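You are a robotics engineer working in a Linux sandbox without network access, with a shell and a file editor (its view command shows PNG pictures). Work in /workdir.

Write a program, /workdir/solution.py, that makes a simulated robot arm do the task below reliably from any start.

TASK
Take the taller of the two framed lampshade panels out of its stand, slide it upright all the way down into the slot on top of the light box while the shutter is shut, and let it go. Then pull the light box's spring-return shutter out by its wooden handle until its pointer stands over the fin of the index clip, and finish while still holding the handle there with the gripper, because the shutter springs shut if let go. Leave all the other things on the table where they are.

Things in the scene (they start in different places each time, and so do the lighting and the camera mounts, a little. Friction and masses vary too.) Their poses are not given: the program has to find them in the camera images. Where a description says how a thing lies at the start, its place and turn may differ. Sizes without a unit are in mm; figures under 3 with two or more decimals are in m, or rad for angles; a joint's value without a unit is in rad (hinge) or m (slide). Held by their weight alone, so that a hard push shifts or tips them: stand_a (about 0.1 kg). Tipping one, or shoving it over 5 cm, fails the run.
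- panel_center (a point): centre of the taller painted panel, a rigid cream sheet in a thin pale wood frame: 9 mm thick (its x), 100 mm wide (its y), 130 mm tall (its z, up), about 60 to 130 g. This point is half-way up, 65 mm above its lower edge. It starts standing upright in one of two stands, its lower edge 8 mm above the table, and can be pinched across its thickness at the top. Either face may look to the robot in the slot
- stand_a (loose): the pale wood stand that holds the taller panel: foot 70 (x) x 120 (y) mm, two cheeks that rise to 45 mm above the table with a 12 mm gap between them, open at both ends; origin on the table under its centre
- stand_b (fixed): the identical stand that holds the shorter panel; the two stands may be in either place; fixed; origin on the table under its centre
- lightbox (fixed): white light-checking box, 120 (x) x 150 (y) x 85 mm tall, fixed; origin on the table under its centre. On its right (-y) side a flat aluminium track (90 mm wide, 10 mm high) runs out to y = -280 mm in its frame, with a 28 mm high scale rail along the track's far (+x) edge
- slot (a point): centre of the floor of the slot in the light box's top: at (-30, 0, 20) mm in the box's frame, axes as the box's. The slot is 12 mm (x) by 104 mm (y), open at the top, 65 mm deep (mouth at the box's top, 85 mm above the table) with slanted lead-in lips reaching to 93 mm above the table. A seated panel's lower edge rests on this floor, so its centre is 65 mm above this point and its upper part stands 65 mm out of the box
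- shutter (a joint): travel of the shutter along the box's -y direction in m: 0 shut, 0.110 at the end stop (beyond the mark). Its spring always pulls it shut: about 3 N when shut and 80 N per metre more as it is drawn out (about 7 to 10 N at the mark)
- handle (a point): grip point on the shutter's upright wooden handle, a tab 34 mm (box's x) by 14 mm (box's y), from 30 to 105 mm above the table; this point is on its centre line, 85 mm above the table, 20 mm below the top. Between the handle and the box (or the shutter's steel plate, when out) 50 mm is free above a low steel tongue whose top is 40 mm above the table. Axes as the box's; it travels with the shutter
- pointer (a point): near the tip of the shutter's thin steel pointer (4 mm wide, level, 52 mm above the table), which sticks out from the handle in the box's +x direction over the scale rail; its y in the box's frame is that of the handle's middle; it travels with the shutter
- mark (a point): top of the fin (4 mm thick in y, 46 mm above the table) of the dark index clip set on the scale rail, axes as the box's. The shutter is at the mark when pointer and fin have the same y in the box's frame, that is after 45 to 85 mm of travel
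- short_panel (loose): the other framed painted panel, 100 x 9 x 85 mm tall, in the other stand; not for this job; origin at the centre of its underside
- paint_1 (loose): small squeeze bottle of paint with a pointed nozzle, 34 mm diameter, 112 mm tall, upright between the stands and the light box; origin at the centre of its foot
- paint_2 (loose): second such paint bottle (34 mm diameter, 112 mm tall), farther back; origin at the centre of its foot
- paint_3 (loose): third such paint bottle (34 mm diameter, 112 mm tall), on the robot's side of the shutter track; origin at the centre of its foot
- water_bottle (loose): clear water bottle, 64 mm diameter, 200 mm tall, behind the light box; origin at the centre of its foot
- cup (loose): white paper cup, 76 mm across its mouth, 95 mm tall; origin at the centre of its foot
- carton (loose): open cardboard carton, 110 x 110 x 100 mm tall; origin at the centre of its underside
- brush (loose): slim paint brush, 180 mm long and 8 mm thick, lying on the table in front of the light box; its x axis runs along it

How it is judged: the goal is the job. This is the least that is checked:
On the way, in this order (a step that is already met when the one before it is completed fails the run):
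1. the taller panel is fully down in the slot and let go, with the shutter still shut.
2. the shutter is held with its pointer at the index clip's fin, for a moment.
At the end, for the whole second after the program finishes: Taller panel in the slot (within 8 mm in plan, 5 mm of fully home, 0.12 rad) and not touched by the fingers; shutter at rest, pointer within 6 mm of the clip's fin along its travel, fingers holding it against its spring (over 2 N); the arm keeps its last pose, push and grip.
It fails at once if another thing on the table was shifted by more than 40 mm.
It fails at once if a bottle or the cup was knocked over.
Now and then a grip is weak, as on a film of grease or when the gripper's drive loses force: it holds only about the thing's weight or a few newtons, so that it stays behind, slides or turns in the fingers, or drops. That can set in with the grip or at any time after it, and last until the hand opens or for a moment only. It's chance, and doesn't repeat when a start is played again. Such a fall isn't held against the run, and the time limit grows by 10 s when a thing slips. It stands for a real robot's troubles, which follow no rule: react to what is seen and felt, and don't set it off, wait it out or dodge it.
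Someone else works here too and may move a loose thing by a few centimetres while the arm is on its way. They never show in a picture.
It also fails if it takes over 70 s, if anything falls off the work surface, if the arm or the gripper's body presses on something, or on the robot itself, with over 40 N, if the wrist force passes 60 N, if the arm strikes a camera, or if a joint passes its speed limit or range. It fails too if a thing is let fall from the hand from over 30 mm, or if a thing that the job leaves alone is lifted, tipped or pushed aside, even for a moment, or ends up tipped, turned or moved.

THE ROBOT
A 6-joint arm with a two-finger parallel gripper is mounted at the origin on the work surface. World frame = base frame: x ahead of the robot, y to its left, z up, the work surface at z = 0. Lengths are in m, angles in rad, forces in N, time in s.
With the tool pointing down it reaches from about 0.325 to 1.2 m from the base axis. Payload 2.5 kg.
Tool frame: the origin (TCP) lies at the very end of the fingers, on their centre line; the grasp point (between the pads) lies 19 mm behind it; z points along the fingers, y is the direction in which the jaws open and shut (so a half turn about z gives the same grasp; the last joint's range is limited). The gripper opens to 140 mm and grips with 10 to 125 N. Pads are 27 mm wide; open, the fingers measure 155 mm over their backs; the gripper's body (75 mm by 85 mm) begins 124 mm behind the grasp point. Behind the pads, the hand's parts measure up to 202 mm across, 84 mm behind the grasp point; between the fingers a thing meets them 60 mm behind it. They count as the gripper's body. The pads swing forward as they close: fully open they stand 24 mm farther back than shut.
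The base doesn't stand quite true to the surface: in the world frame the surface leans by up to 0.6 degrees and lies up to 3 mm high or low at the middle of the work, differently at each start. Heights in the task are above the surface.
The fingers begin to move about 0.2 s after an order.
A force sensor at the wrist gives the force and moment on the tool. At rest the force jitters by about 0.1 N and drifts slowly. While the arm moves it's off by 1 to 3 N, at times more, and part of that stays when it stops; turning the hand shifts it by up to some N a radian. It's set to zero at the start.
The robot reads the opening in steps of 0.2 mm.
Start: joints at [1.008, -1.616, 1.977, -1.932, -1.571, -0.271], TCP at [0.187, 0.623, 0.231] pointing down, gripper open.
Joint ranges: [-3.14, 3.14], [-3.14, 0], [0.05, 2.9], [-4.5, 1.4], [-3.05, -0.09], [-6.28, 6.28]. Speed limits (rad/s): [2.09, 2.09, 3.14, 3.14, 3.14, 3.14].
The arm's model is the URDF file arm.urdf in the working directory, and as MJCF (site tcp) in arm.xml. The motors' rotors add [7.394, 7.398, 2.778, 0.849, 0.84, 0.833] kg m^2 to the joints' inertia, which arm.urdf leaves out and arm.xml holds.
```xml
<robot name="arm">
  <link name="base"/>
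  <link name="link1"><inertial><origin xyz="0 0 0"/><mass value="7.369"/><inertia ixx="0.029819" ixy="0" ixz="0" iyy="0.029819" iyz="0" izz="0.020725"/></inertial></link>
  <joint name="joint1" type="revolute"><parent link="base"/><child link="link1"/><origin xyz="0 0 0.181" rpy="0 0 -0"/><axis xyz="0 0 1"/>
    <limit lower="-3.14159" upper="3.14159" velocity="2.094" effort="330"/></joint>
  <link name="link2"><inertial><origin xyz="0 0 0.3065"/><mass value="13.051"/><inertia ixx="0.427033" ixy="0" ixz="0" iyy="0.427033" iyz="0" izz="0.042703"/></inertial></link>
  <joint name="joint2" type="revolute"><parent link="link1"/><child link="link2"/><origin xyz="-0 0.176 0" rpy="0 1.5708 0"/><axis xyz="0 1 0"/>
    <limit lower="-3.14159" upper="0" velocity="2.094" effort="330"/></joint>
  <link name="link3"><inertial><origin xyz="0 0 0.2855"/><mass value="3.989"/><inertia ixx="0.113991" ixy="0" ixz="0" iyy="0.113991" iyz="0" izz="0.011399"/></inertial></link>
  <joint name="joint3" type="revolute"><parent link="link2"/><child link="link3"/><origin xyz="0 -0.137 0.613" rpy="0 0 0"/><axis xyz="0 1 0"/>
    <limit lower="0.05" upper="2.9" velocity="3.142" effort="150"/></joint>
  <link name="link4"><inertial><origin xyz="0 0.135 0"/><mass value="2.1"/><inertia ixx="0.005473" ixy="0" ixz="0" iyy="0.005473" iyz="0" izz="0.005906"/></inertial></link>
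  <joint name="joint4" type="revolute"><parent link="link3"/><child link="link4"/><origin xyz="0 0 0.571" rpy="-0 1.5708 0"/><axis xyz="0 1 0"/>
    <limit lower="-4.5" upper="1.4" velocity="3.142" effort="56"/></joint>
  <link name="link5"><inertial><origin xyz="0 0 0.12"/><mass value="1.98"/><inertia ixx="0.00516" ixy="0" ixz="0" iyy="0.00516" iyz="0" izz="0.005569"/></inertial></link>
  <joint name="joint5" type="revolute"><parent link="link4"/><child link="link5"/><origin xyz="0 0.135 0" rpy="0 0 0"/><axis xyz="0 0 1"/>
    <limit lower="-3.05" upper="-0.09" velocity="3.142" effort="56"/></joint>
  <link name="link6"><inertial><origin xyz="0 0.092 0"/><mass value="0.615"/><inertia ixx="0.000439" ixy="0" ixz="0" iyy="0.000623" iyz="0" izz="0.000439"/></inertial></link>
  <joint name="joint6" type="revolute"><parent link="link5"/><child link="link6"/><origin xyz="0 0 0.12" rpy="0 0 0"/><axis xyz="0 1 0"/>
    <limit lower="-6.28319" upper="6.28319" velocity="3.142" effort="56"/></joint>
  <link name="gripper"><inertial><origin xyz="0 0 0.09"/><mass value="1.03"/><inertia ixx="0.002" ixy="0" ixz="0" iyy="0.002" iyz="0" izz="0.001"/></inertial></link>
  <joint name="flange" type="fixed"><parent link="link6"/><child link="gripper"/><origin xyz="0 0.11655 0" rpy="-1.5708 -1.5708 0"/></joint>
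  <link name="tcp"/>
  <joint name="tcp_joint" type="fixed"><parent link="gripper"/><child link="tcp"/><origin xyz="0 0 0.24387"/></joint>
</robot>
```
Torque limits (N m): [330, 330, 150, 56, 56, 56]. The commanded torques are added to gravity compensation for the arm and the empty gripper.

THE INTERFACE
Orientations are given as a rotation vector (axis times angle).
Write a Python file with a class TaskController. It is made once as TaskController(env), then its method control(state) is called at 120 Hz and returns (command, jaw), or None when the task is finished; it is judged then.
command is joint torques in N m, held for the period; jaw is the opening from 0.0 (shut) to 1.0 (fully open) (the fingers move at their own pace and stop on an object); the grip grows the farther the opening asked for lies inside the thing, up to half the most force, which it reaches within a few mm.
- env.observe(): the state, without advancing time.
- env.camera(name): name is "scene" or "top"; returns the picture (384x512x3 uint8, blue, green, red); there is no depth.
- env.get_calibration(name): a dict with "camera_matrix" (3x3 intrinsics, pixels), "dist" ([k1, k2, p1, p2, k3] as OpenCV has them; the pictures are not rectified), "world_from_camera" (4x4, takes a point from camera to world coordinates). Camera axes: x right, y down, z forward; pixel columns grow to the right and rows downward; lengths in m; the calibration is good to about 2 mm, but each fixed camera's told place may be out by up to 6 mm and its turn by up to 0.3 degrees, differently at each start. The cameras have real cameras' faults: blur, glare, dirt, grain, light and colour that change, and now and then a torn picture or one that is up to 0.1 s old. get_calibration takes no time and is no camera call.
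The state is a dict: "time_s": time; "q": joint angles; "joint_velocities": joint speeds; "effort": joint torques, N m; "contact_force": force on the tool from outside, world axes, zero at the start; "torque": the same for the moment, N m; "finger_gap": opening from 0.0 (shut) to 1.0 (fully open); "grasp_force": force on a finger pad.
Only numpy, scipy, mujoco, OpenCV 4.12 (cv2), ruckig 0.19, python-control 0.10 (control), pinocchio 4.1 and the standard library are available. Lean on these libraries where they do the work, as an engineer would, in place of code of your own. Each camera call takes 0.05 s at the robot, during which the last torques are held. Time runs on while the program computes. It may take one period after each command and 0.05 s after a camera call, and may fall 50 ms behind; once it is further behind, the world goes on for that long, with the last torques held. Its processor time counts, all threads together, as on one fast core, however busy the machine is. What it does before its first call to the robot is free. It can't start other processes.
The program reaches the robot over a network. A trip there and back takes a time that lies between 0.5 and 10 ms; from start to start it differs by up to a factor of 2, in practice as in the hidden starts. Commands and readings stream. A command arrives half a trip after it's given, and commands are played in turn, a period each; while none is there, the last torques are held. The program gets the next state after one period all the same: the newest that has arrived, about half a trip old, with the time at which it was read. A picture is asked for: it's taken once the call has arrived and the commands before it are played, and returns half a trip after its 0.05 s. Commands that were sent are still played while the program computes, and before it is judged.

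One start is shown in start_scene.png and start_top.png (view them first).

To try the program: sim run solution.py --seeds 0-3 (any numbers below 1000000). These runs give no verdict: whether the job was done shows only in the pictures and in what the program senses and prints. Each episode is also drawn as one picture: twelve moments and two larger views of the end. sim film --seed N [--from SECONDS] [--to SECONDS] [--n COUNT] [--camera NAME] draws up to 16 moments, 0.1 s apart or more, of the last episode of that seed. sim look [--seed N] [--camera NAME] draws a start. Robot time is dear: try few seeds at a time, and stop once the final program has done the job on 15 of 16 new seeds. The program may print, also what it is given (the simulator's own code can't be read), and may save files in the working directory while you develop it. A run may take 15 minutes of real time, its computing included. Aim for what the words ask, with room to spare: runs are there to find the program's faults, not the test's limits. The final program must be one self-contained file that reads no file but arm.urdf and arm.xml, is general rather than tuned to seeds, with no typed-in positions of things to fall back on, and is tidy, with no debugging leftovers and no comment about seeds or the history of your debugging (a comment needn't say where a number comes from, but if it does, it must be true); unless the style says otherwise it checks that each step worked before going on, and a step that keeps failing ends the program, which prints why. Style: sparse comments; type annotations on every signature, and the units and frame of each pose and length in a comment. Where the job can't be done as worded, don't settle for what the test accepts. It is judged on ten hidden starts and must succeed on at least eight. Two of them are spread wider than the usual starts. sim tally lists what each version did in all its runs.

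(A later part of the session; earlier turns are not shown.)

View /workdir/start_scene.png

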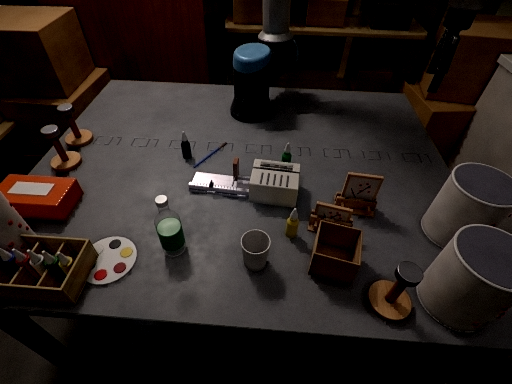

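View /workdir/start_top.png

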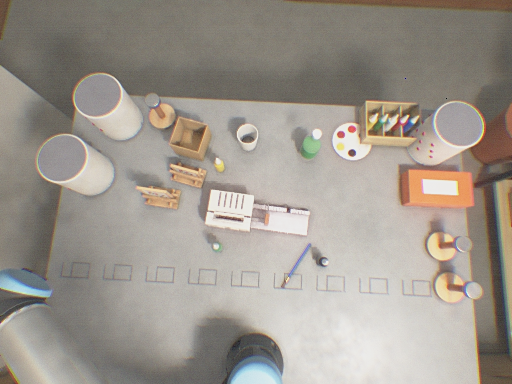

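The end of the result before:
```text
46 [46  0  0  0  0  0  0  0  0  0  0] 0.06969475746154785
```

```bash
cd /workdir; sim run solution.py --seeds 2000-2007 | grep -v -e printed -e 'box ' | sed 's/peaks.*limit)://'
```

```text
seed 2000: ran (37.76 s, 0.08 s of it while the program computed)
   {'wrist_N': 14.25, 'joint_speed': 0.67}
     30.6 s  the panel is seated and let go
     36.5 s  holding the shutter +0.1 mm from the mark as seen, against 9.4 N
seed 2001: ran (38.73 s, 0.09 s of it while the program computed)
   {'wrist_N': 13.98, 'joint_speed': 0.69}
     31.7 s  the panel is seated and let go
     37.4 s  holding the shutter +0.1 mm from the mark as seen, against 8.7 N
seed 2002: ran (36.42 s, 0.09 s of it while the program computed)
   {'wrist_N': 11.7, 'joint_speed': 0.71}
     30.0 s  the panel is seated and let go
     35.1 s  holding the shutter +0.1 mm from the mark as seen, against 9.5 N
seed 2003: ran (37.51 s, 0.08 s of it while the program computed)
   {'wrist_N': 13.78, 'joint_speed': 0.71}
     31.1 s  the panel is seated and let go
     36.2 s  holding the shutter +0.1 mm from the mark as seen, against 9.7 N
seed 2004: ran (37.13 s, 0.09 s of it while the program computed)
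   {'wrist_N': 11.83, 'joint_speed': 0.68}
     30.6 s  the panel is seated and let go
     35.8 s  holding the shutter +0.2 mm from the mark as seen, against 9.8 N
seed 2005: ran (37.7 s, 0.08 s of it while the program computed)
   {'wrist_N': 11.04, 'joint_speed': 0.73}
     31.7 s  the panel is seated and let go
     36.4 s  holding the shutter +0.0 mm from the mark as seen, against 8.2 N
seed 2006: ran (37.39 s, 0.08 s of it while the program computed)
   {'wrist_N': 10.63, 'joint_speed': 0.67}
     31.7 s  the panel is seated and let go
     36.1 s  holding the shutter +0.2 mm from the mark as seen, against 6.9 N
seed 2007: ran (37.41 s, 0.08 s of it while the program computed)
   {'wrist_N': 10.1, 'joint_speed': 0.7}
     31.4 s  the panel is seated and let go
     36.1 s  holding the shutter +0.2 mm from the mark as seen, against 8.3 N
seed 2000 drawn, picture: /workdir/pics/film_80_2000.png
seed 2001 drawn, picture: /workdir/pics/film_80_2001.png
seed 2002 drawn, picture: /workdir/pics/film_80_2002.png
seed 2003 drawn, picture: /workdir/pics/film_80_2003.png
seed 2004 drawn, picture: /workdir/pics/film_80_2004.png
seed 2005 drawn, picture: /workdir/pics/film_80_2005.png
seed 2006 drawn, picture: /workdir/pics/film_80_2006.png
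seed 2007 drawn, picture: /workdir/pics/film_80_2007.png
8 run
```

```bash
cd /workdir; sim run solution.py --seeds 2008-2015 | grep -v -e printed -e 'box ' -e drawn | sed 's/peaks.*limit)://'; python - <<'E'
import cv2,glob,numpy as np
T=[]
for s in range(2000,2016):
    im=cv2.imread(glob.glob(f'pics/film_*_{s}.png')[0]);a=im[790:1040,770:1100];a=cv2.resize(a,None,fx=1.5,fy=1.5,interpolation=cv2.INTER_CUBIC);cv2.putText(a,str(s),(3,16),0,.6,(0,255,255));T.append(a)
cv2.imwrite('y.png',np.vstack([np.hstack(T[i:i+4]) for i in range(0,16,4)]))
E
sim tally solution.py | tail -15
```

View /workdir/y.png

```text
seed 2008: ran (38.01 s, 0.08 s of it while the program computed)
   {'wrist_N': 10.85, 'joint_speed': 0.7}
     32.1 s  the panel is seated and let go
     36.7 s  holding the shutter +0.2 mm from the mark as seen, against 7.8 N
seed 2009: ran (37.56 s, 0.08 s of it while the program computed)
   {'wrist_N': 11.33, 'joint_speed': 0.74}
     31.2 s  the panel is seated and let go
     36.2 s  holding the shutter +0.1 mm from the mark as seen, against 9.4 N
seed 2010: ran (37.8 s, 0.07 s of it while the program computed)
   {'wrist_N': 11.89, 'joint_speed': 0.69}
     31.7 s  the panel is seated and let go
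     36.5 s  holding the shutter +0.2 mm from the mark as seen, against 8.3 N
seed 2011: ran (38.13 s, 0.09 s of it while the program computed)
   {'wrist_N': 10.6, 'joint_speed': 0.65}
     31.9 s  the panel is seated and let go
     36.8 s  holding the shutter +0.2 mm from the mark as seen, against 8.6 N
seed 2012: ran (37.12 s)
   {'wrist_N': 11.48, 'joint_speed': 0.68}
     31.2 s  the panel is seated and let go
     35.8 s  holding the shutter +0.2 mm from the mark as seen, against 7.6 N
seed 2013: ran (37.54 s, 0.11 s of it while the program computed)
   {'wrist_N': 11.26, 'joint_speed': 0.71}
     31.5 s  the panel is seated and let go
     36.2 s  holding the shutter +0.1 mm from the mark as seen, against 8.3 N
seed 2014: ran (38.36 s, 0.14 s of it while the program computed)
   {'wrist_N': 9.91, 'joint_speed': 0.75}
     32.7 s  the panel is seated and let go
     37.0 s  holding the shutter +0.1 mm from the mark as seen, against 6.5 N
seed 2015: ran (38.78 s, 0.13 s of it while the program computed)
   {'wrist_N': 15.03, 'joint_speed': 0.71}
     31.5 s  the panel is seated and let go
     37.5 s  holding the shutter +0.1 mm from the mark as seen, against 9.5 N
8 run
versions 1-4: 26 runs
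version 5, t.py: 1 runs, on seeds 1; peak wrist force 105 N, highest fall 0 mm, largest shift of a thing to be left alone 0 mm
version 6, t.py: 1 runs, on seeds 1; peak wrist force 2 N, highest fall 0 mm, largest shift of a thing to be left alone 0 mm
version 7, devrun.py: 1 runs, on seeds 1; peak wrist force 13 N, highest fall 0 mm, largest shift of a thing to be left alone 1 mm
version 8, devrun.py: 2 runs, on seeds 1-2; peak wrist force 16 N, highest fall 0 mm, largest shift of a thing to be left alone 1 mm
version 9, devrun.py: 8 runs, on seeds 0-7; peak wrist force 18 N, highest fall 0 mm, largest shift of a thing to be left alone 3 mm
version 10, t.py: 3 runs, on seeds 4,8-9; peak wrist force 12 N, highest fall 0 mm, largest shift of a thing to be left alone 3 mm
version 11, devrun.py: 16 runs, on seeds 10-25; peak wrist force 14 N, highest fall 0 mm, largest shift of a thing to be left alone 2 mm
version 12, t.py: 2 runs, on seeds 14,26; peak wrist force 12 N, highest fall 0 mm, largest shift of a thing to be left alone 5 mm
version 13, t.py: 3 runs, on seeds 27-29; peak wrist force 15 N, highest fall 0 mm, largest shift of a thing to be left alone 4 mm
version 14, solution.py: 8 runs, on seeds 1000-1007; peak wrist force 14 N, highest fall 0 mm, largest shift of a thing to be left alone 7 mm
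version 15, t.py: 1 runs, on seeds 1007; peak wrist force 11 N, highest fall 0 mm, largest shift of a thing to be left alone 0 mm
version 16, solution.py as it stands: 16 runs, on seeds 2000-2015; peak wrist force 15 N, highest fall 0 mm, largest shift of a thing to be left alone 9 mm
```

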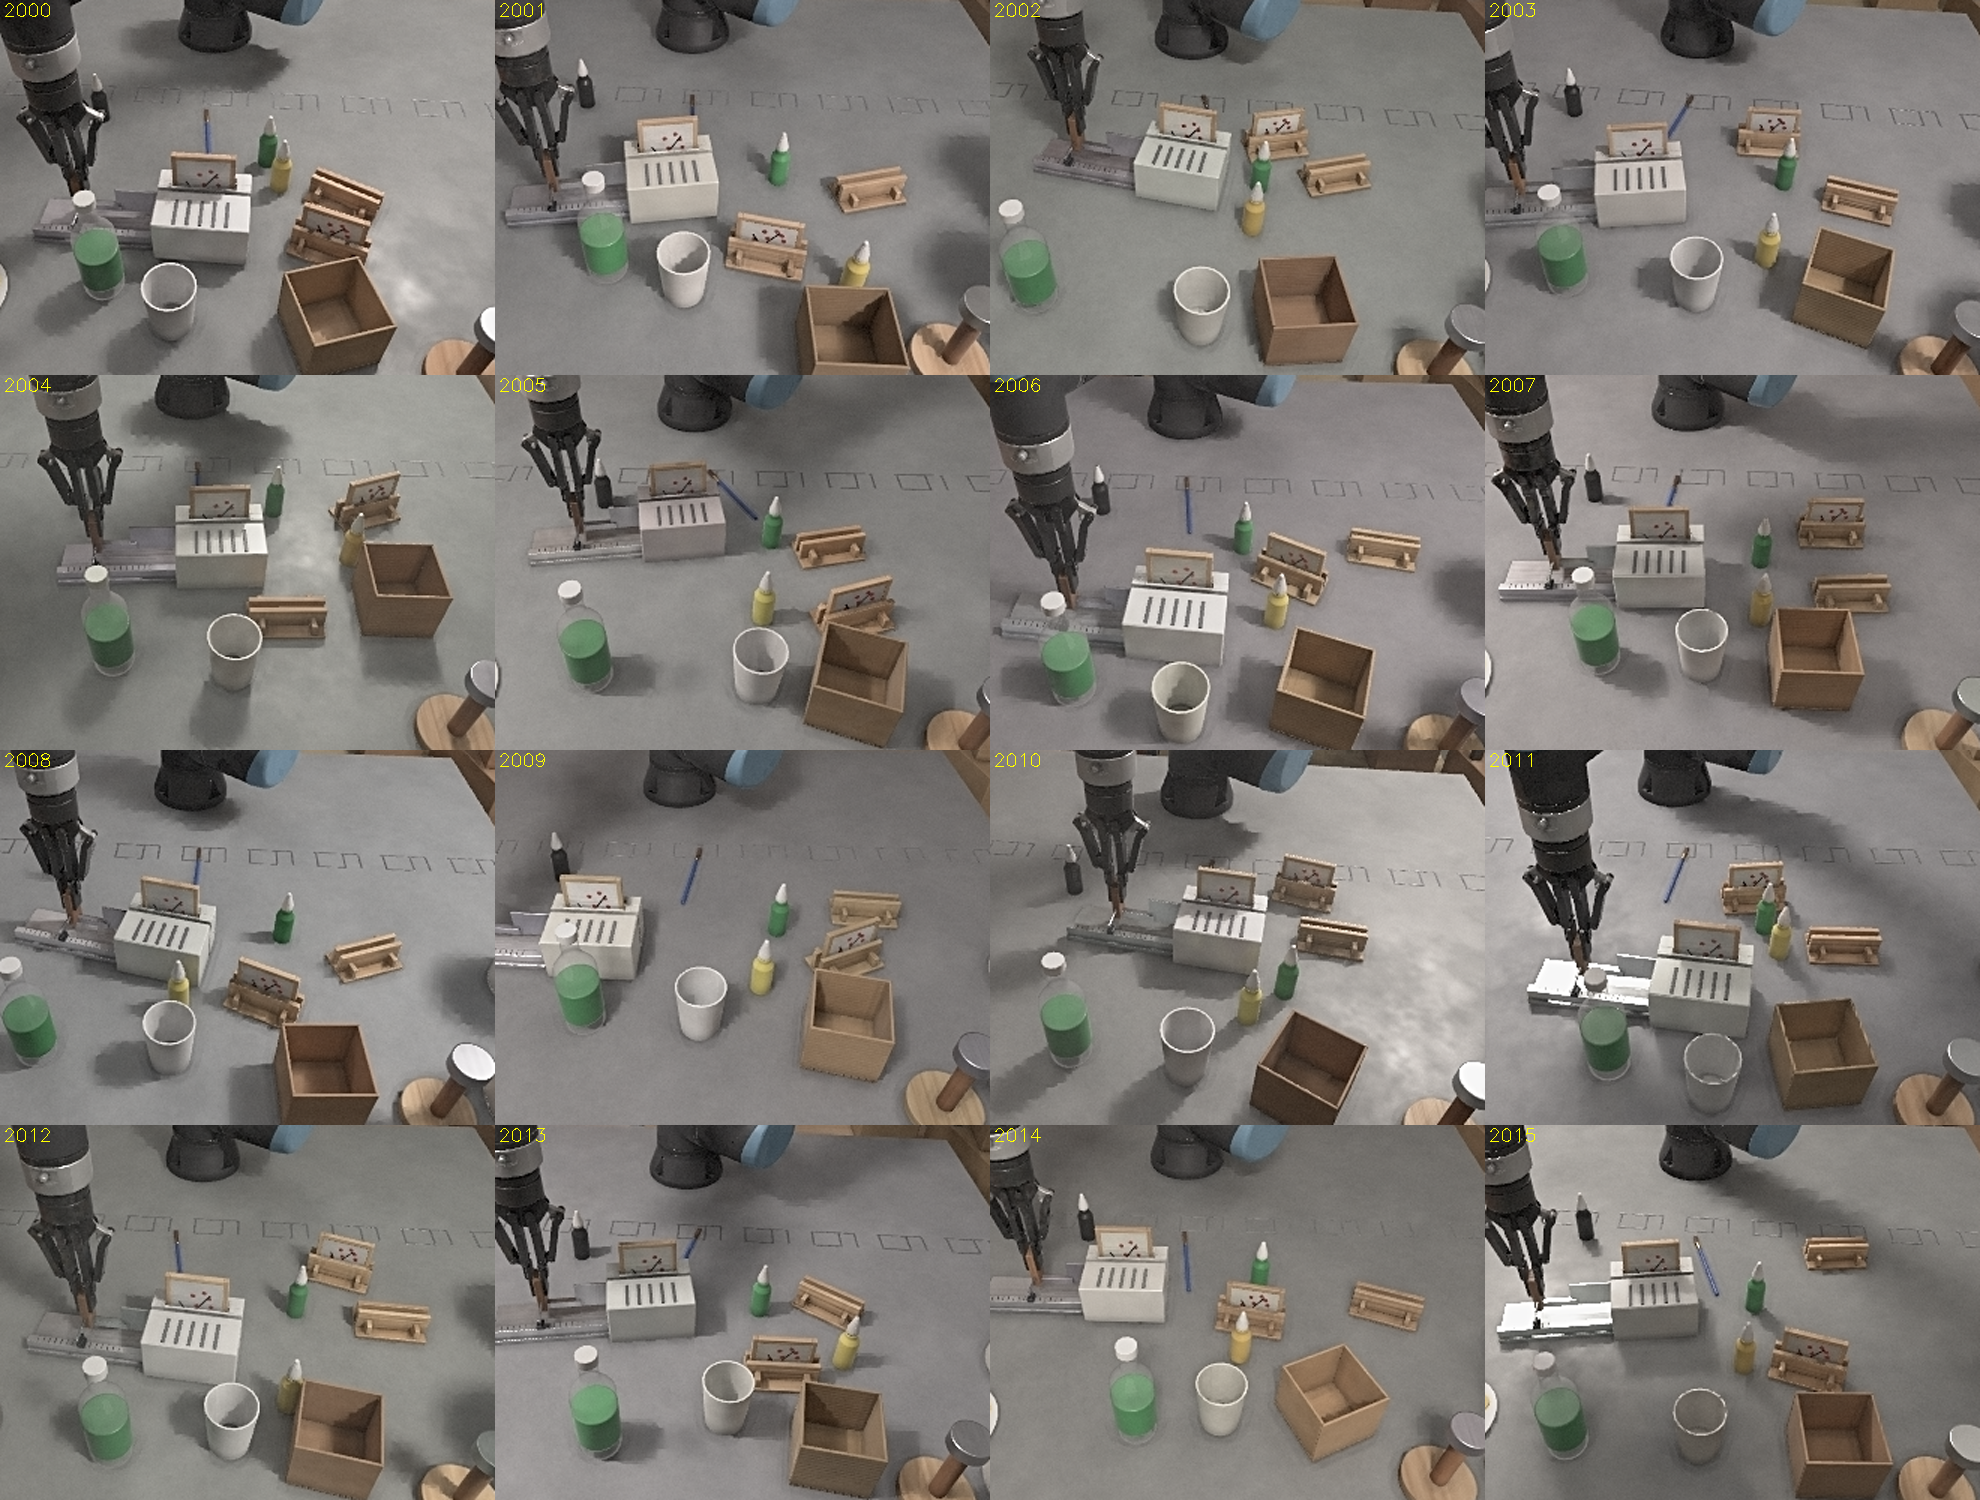

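```bash
cd /workdir; sim film --seed 2000 --from 0 --to 37 --n 2 --camera top; python -c "
import cv2,glob,os;f=max(glob.glob('pics/part*'),key=os.path.getmtime);print(f,cv2.imread(f).shape)"; sim tally | tail -4
```

```text
picture: /workdir/pics/part_1_2000.png
pics/part_1_2000.png (450, 1200, 3)
version 13, t.py: 3 runs, on seeds 27-29; peak wrist force 15 N, highest fall 0 mm, largest shift of a thing to be left alone 4 mm
version 14, solution.py: 8 runs, on seeds 1000-1007; peak wrist force 14 N, highest fall 0 mm, largest shift of a thing to be left alone 7 mm
version 15, t.py: 1 runs, on seeds 1007; peak wrist force 11 N, highest fall 0 mm, largest shift of a thing to be left alone 0 mm
version 16, solution.py as it stands: 16 runs, on seeds 2000-2015; peak wrist force 15 N, highest fall 0 mm, largest shift of a thing to be left alone 9 mm
```

```bash
cd /workdir; for s in $(seq 2000 2015); do sim film --seed $s --from 0 --to 36 --n 2 --camera top >/dev/null; done; python - <<'E'
import cv2,glob,os,numpy as np
T=[]
for s in range(2000,2016):
    im=cv2.imread(max(glob.glob(f'pics/part_*_{s}.png'),key=os.path.getmtime),0);a,b=im[110:350,130:430],im[110:350,730:1030]
    o=cv2.resize(cv2.merge([b,b,a]),None,fx=1.65,fy=1.65,interpolation=cv2.INTER_CUBIC);o=cv2.convertScaleAbs(o,alpha=1.5);cv2.putText(o,str(s),(3,16),0,.6,(0,255,255));T.append(o)
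cv2.imwrite('y.png',np.vstack([np.hstack(T[i:i+4]) for i in range(0,16,4)]))
E
```

View /workdir/y.png

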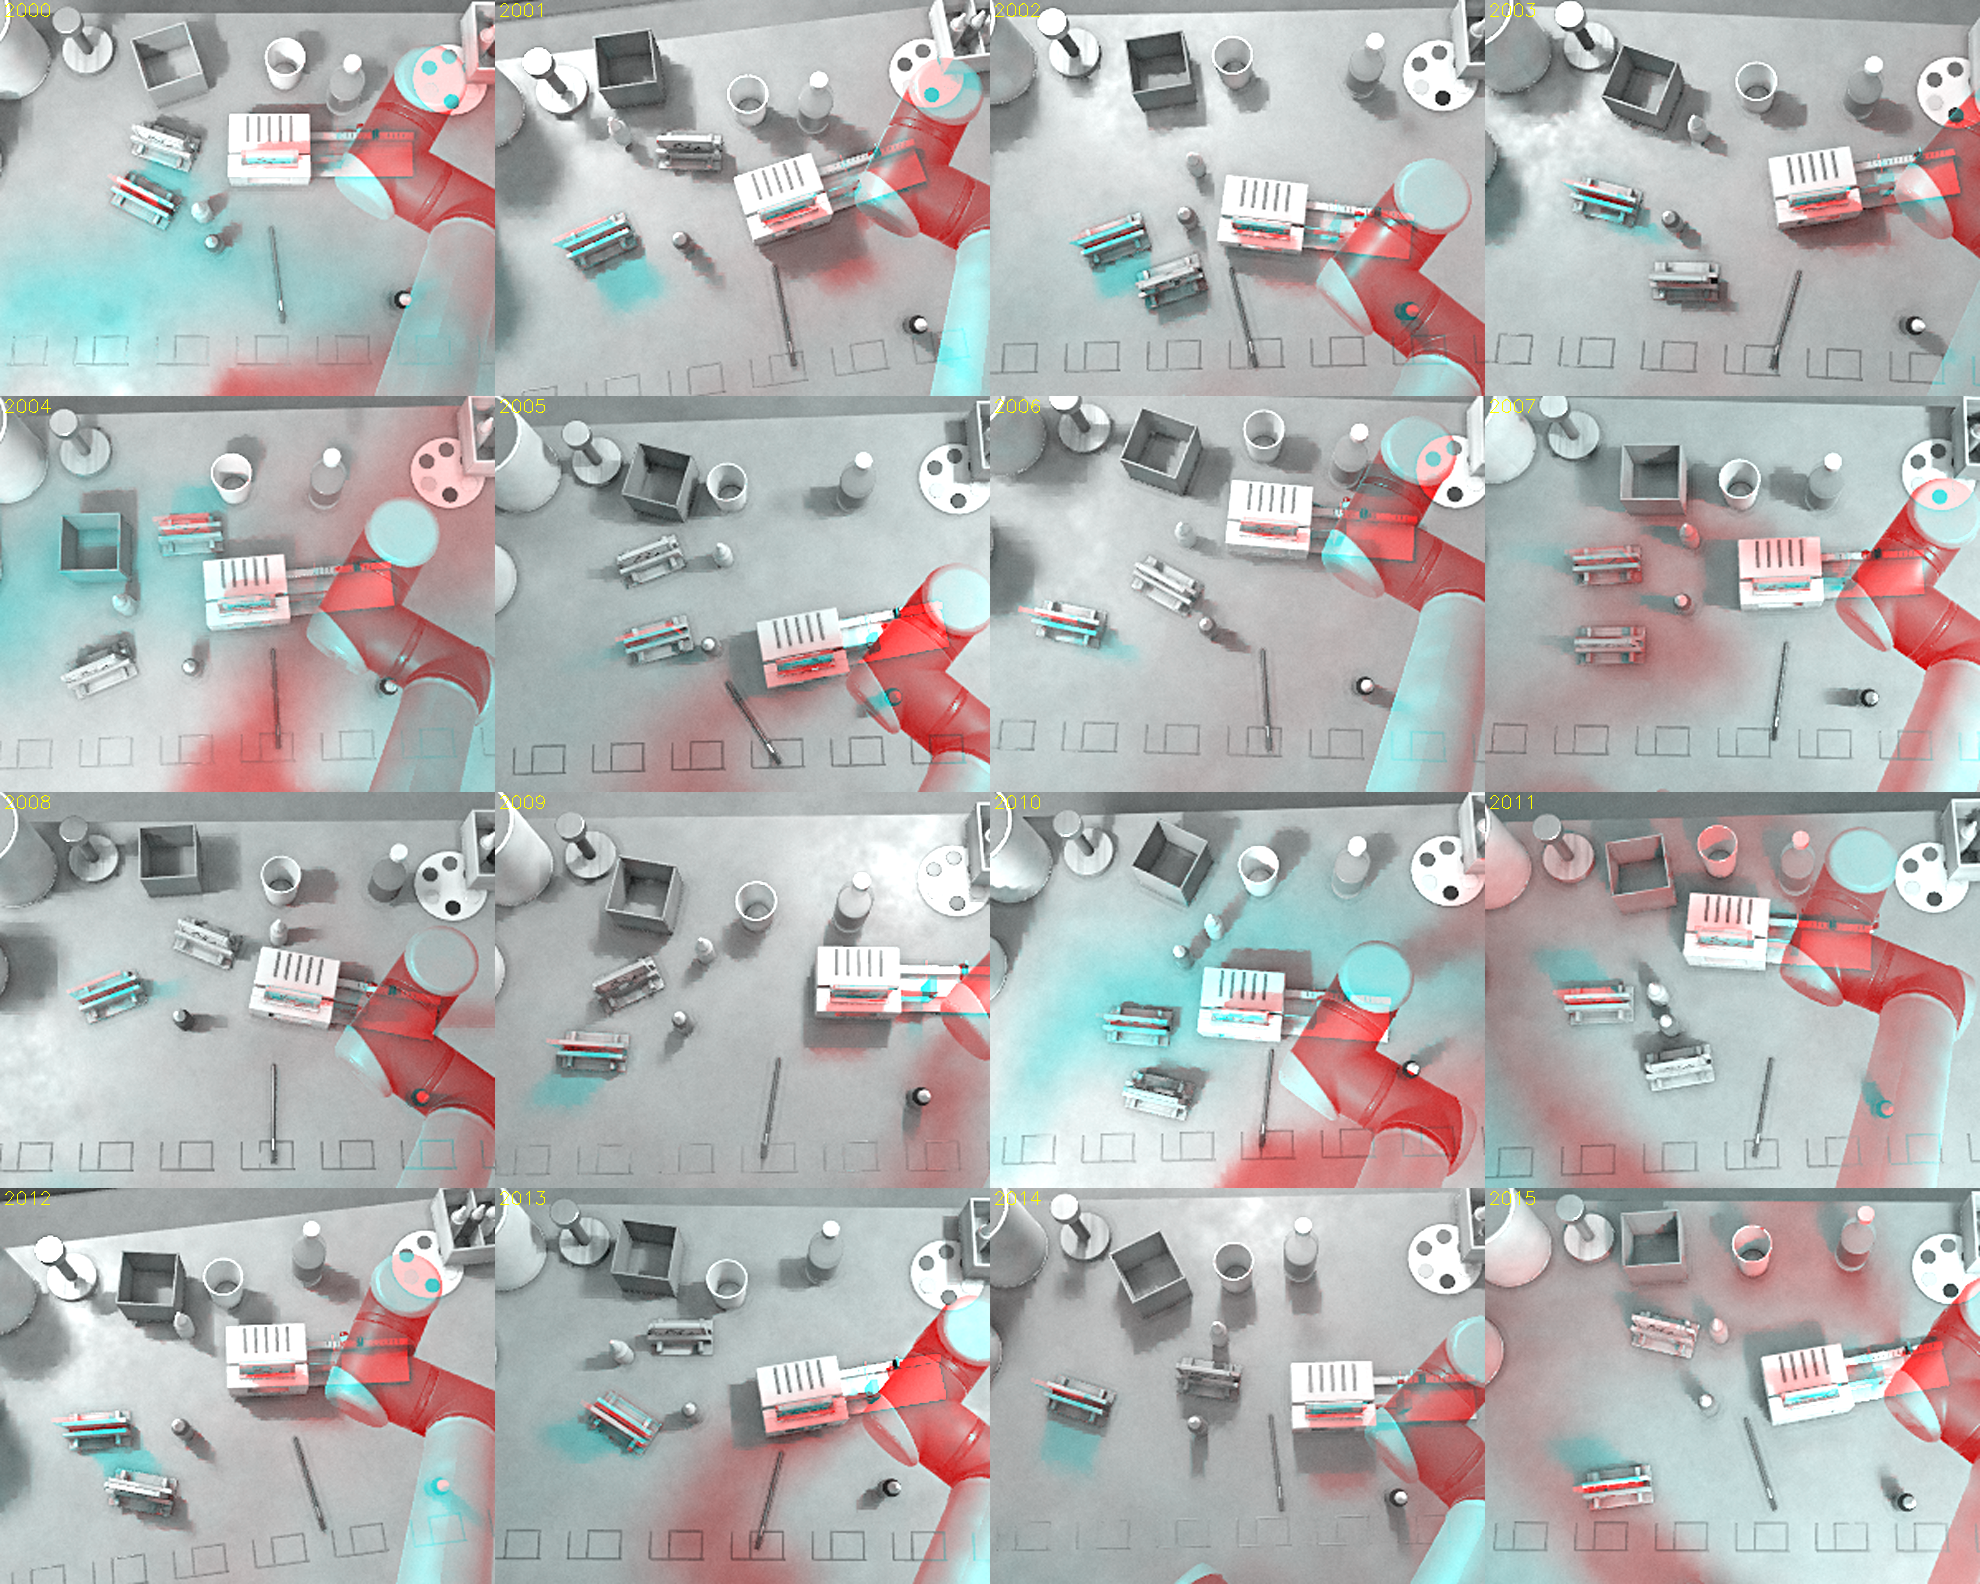

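```bash
cd /workdir; cat > dev/lift.py <<'E'
import cv2,sys,subprocess,numpy as np
def fr(s,a,b):
    p=subprocess.run(f'sim film --seed {s} --from {a} --to {b} --n 2 --camera scene',shell=True,capture_output=True,text=True).stdout.split()[-1];im=cv2.imread(p);return [im[:,:600],im[:,600:]]
R=[]
for s,(x,y) in((2013,(380,205)),(2015,(385,175))):
    F=sum([fr(s,round(t,1),round(t+.3,1)) for t in np.arange(18.4,22,.6)],[]);g=lambda f:cv2.cvtColor(f[y-45:y+45,x-45:x+45],cv2.COLOR_BGR2GRAY)
    T=[cv2.resize(cv2.merge([g(f),g(f),g(F[0])]),(330,330),interpolation=cv2.INTER_CUBIC) for f in F[:12]];R+=[np.hstack(T[:6]),np.hstack(T[6:])]
cv2.imwrite('y.png',cv2.convertScaleAbs(np.vstack(R),alpha=1.4))
E
python dev/lift.py
```

View /workdir/y.png

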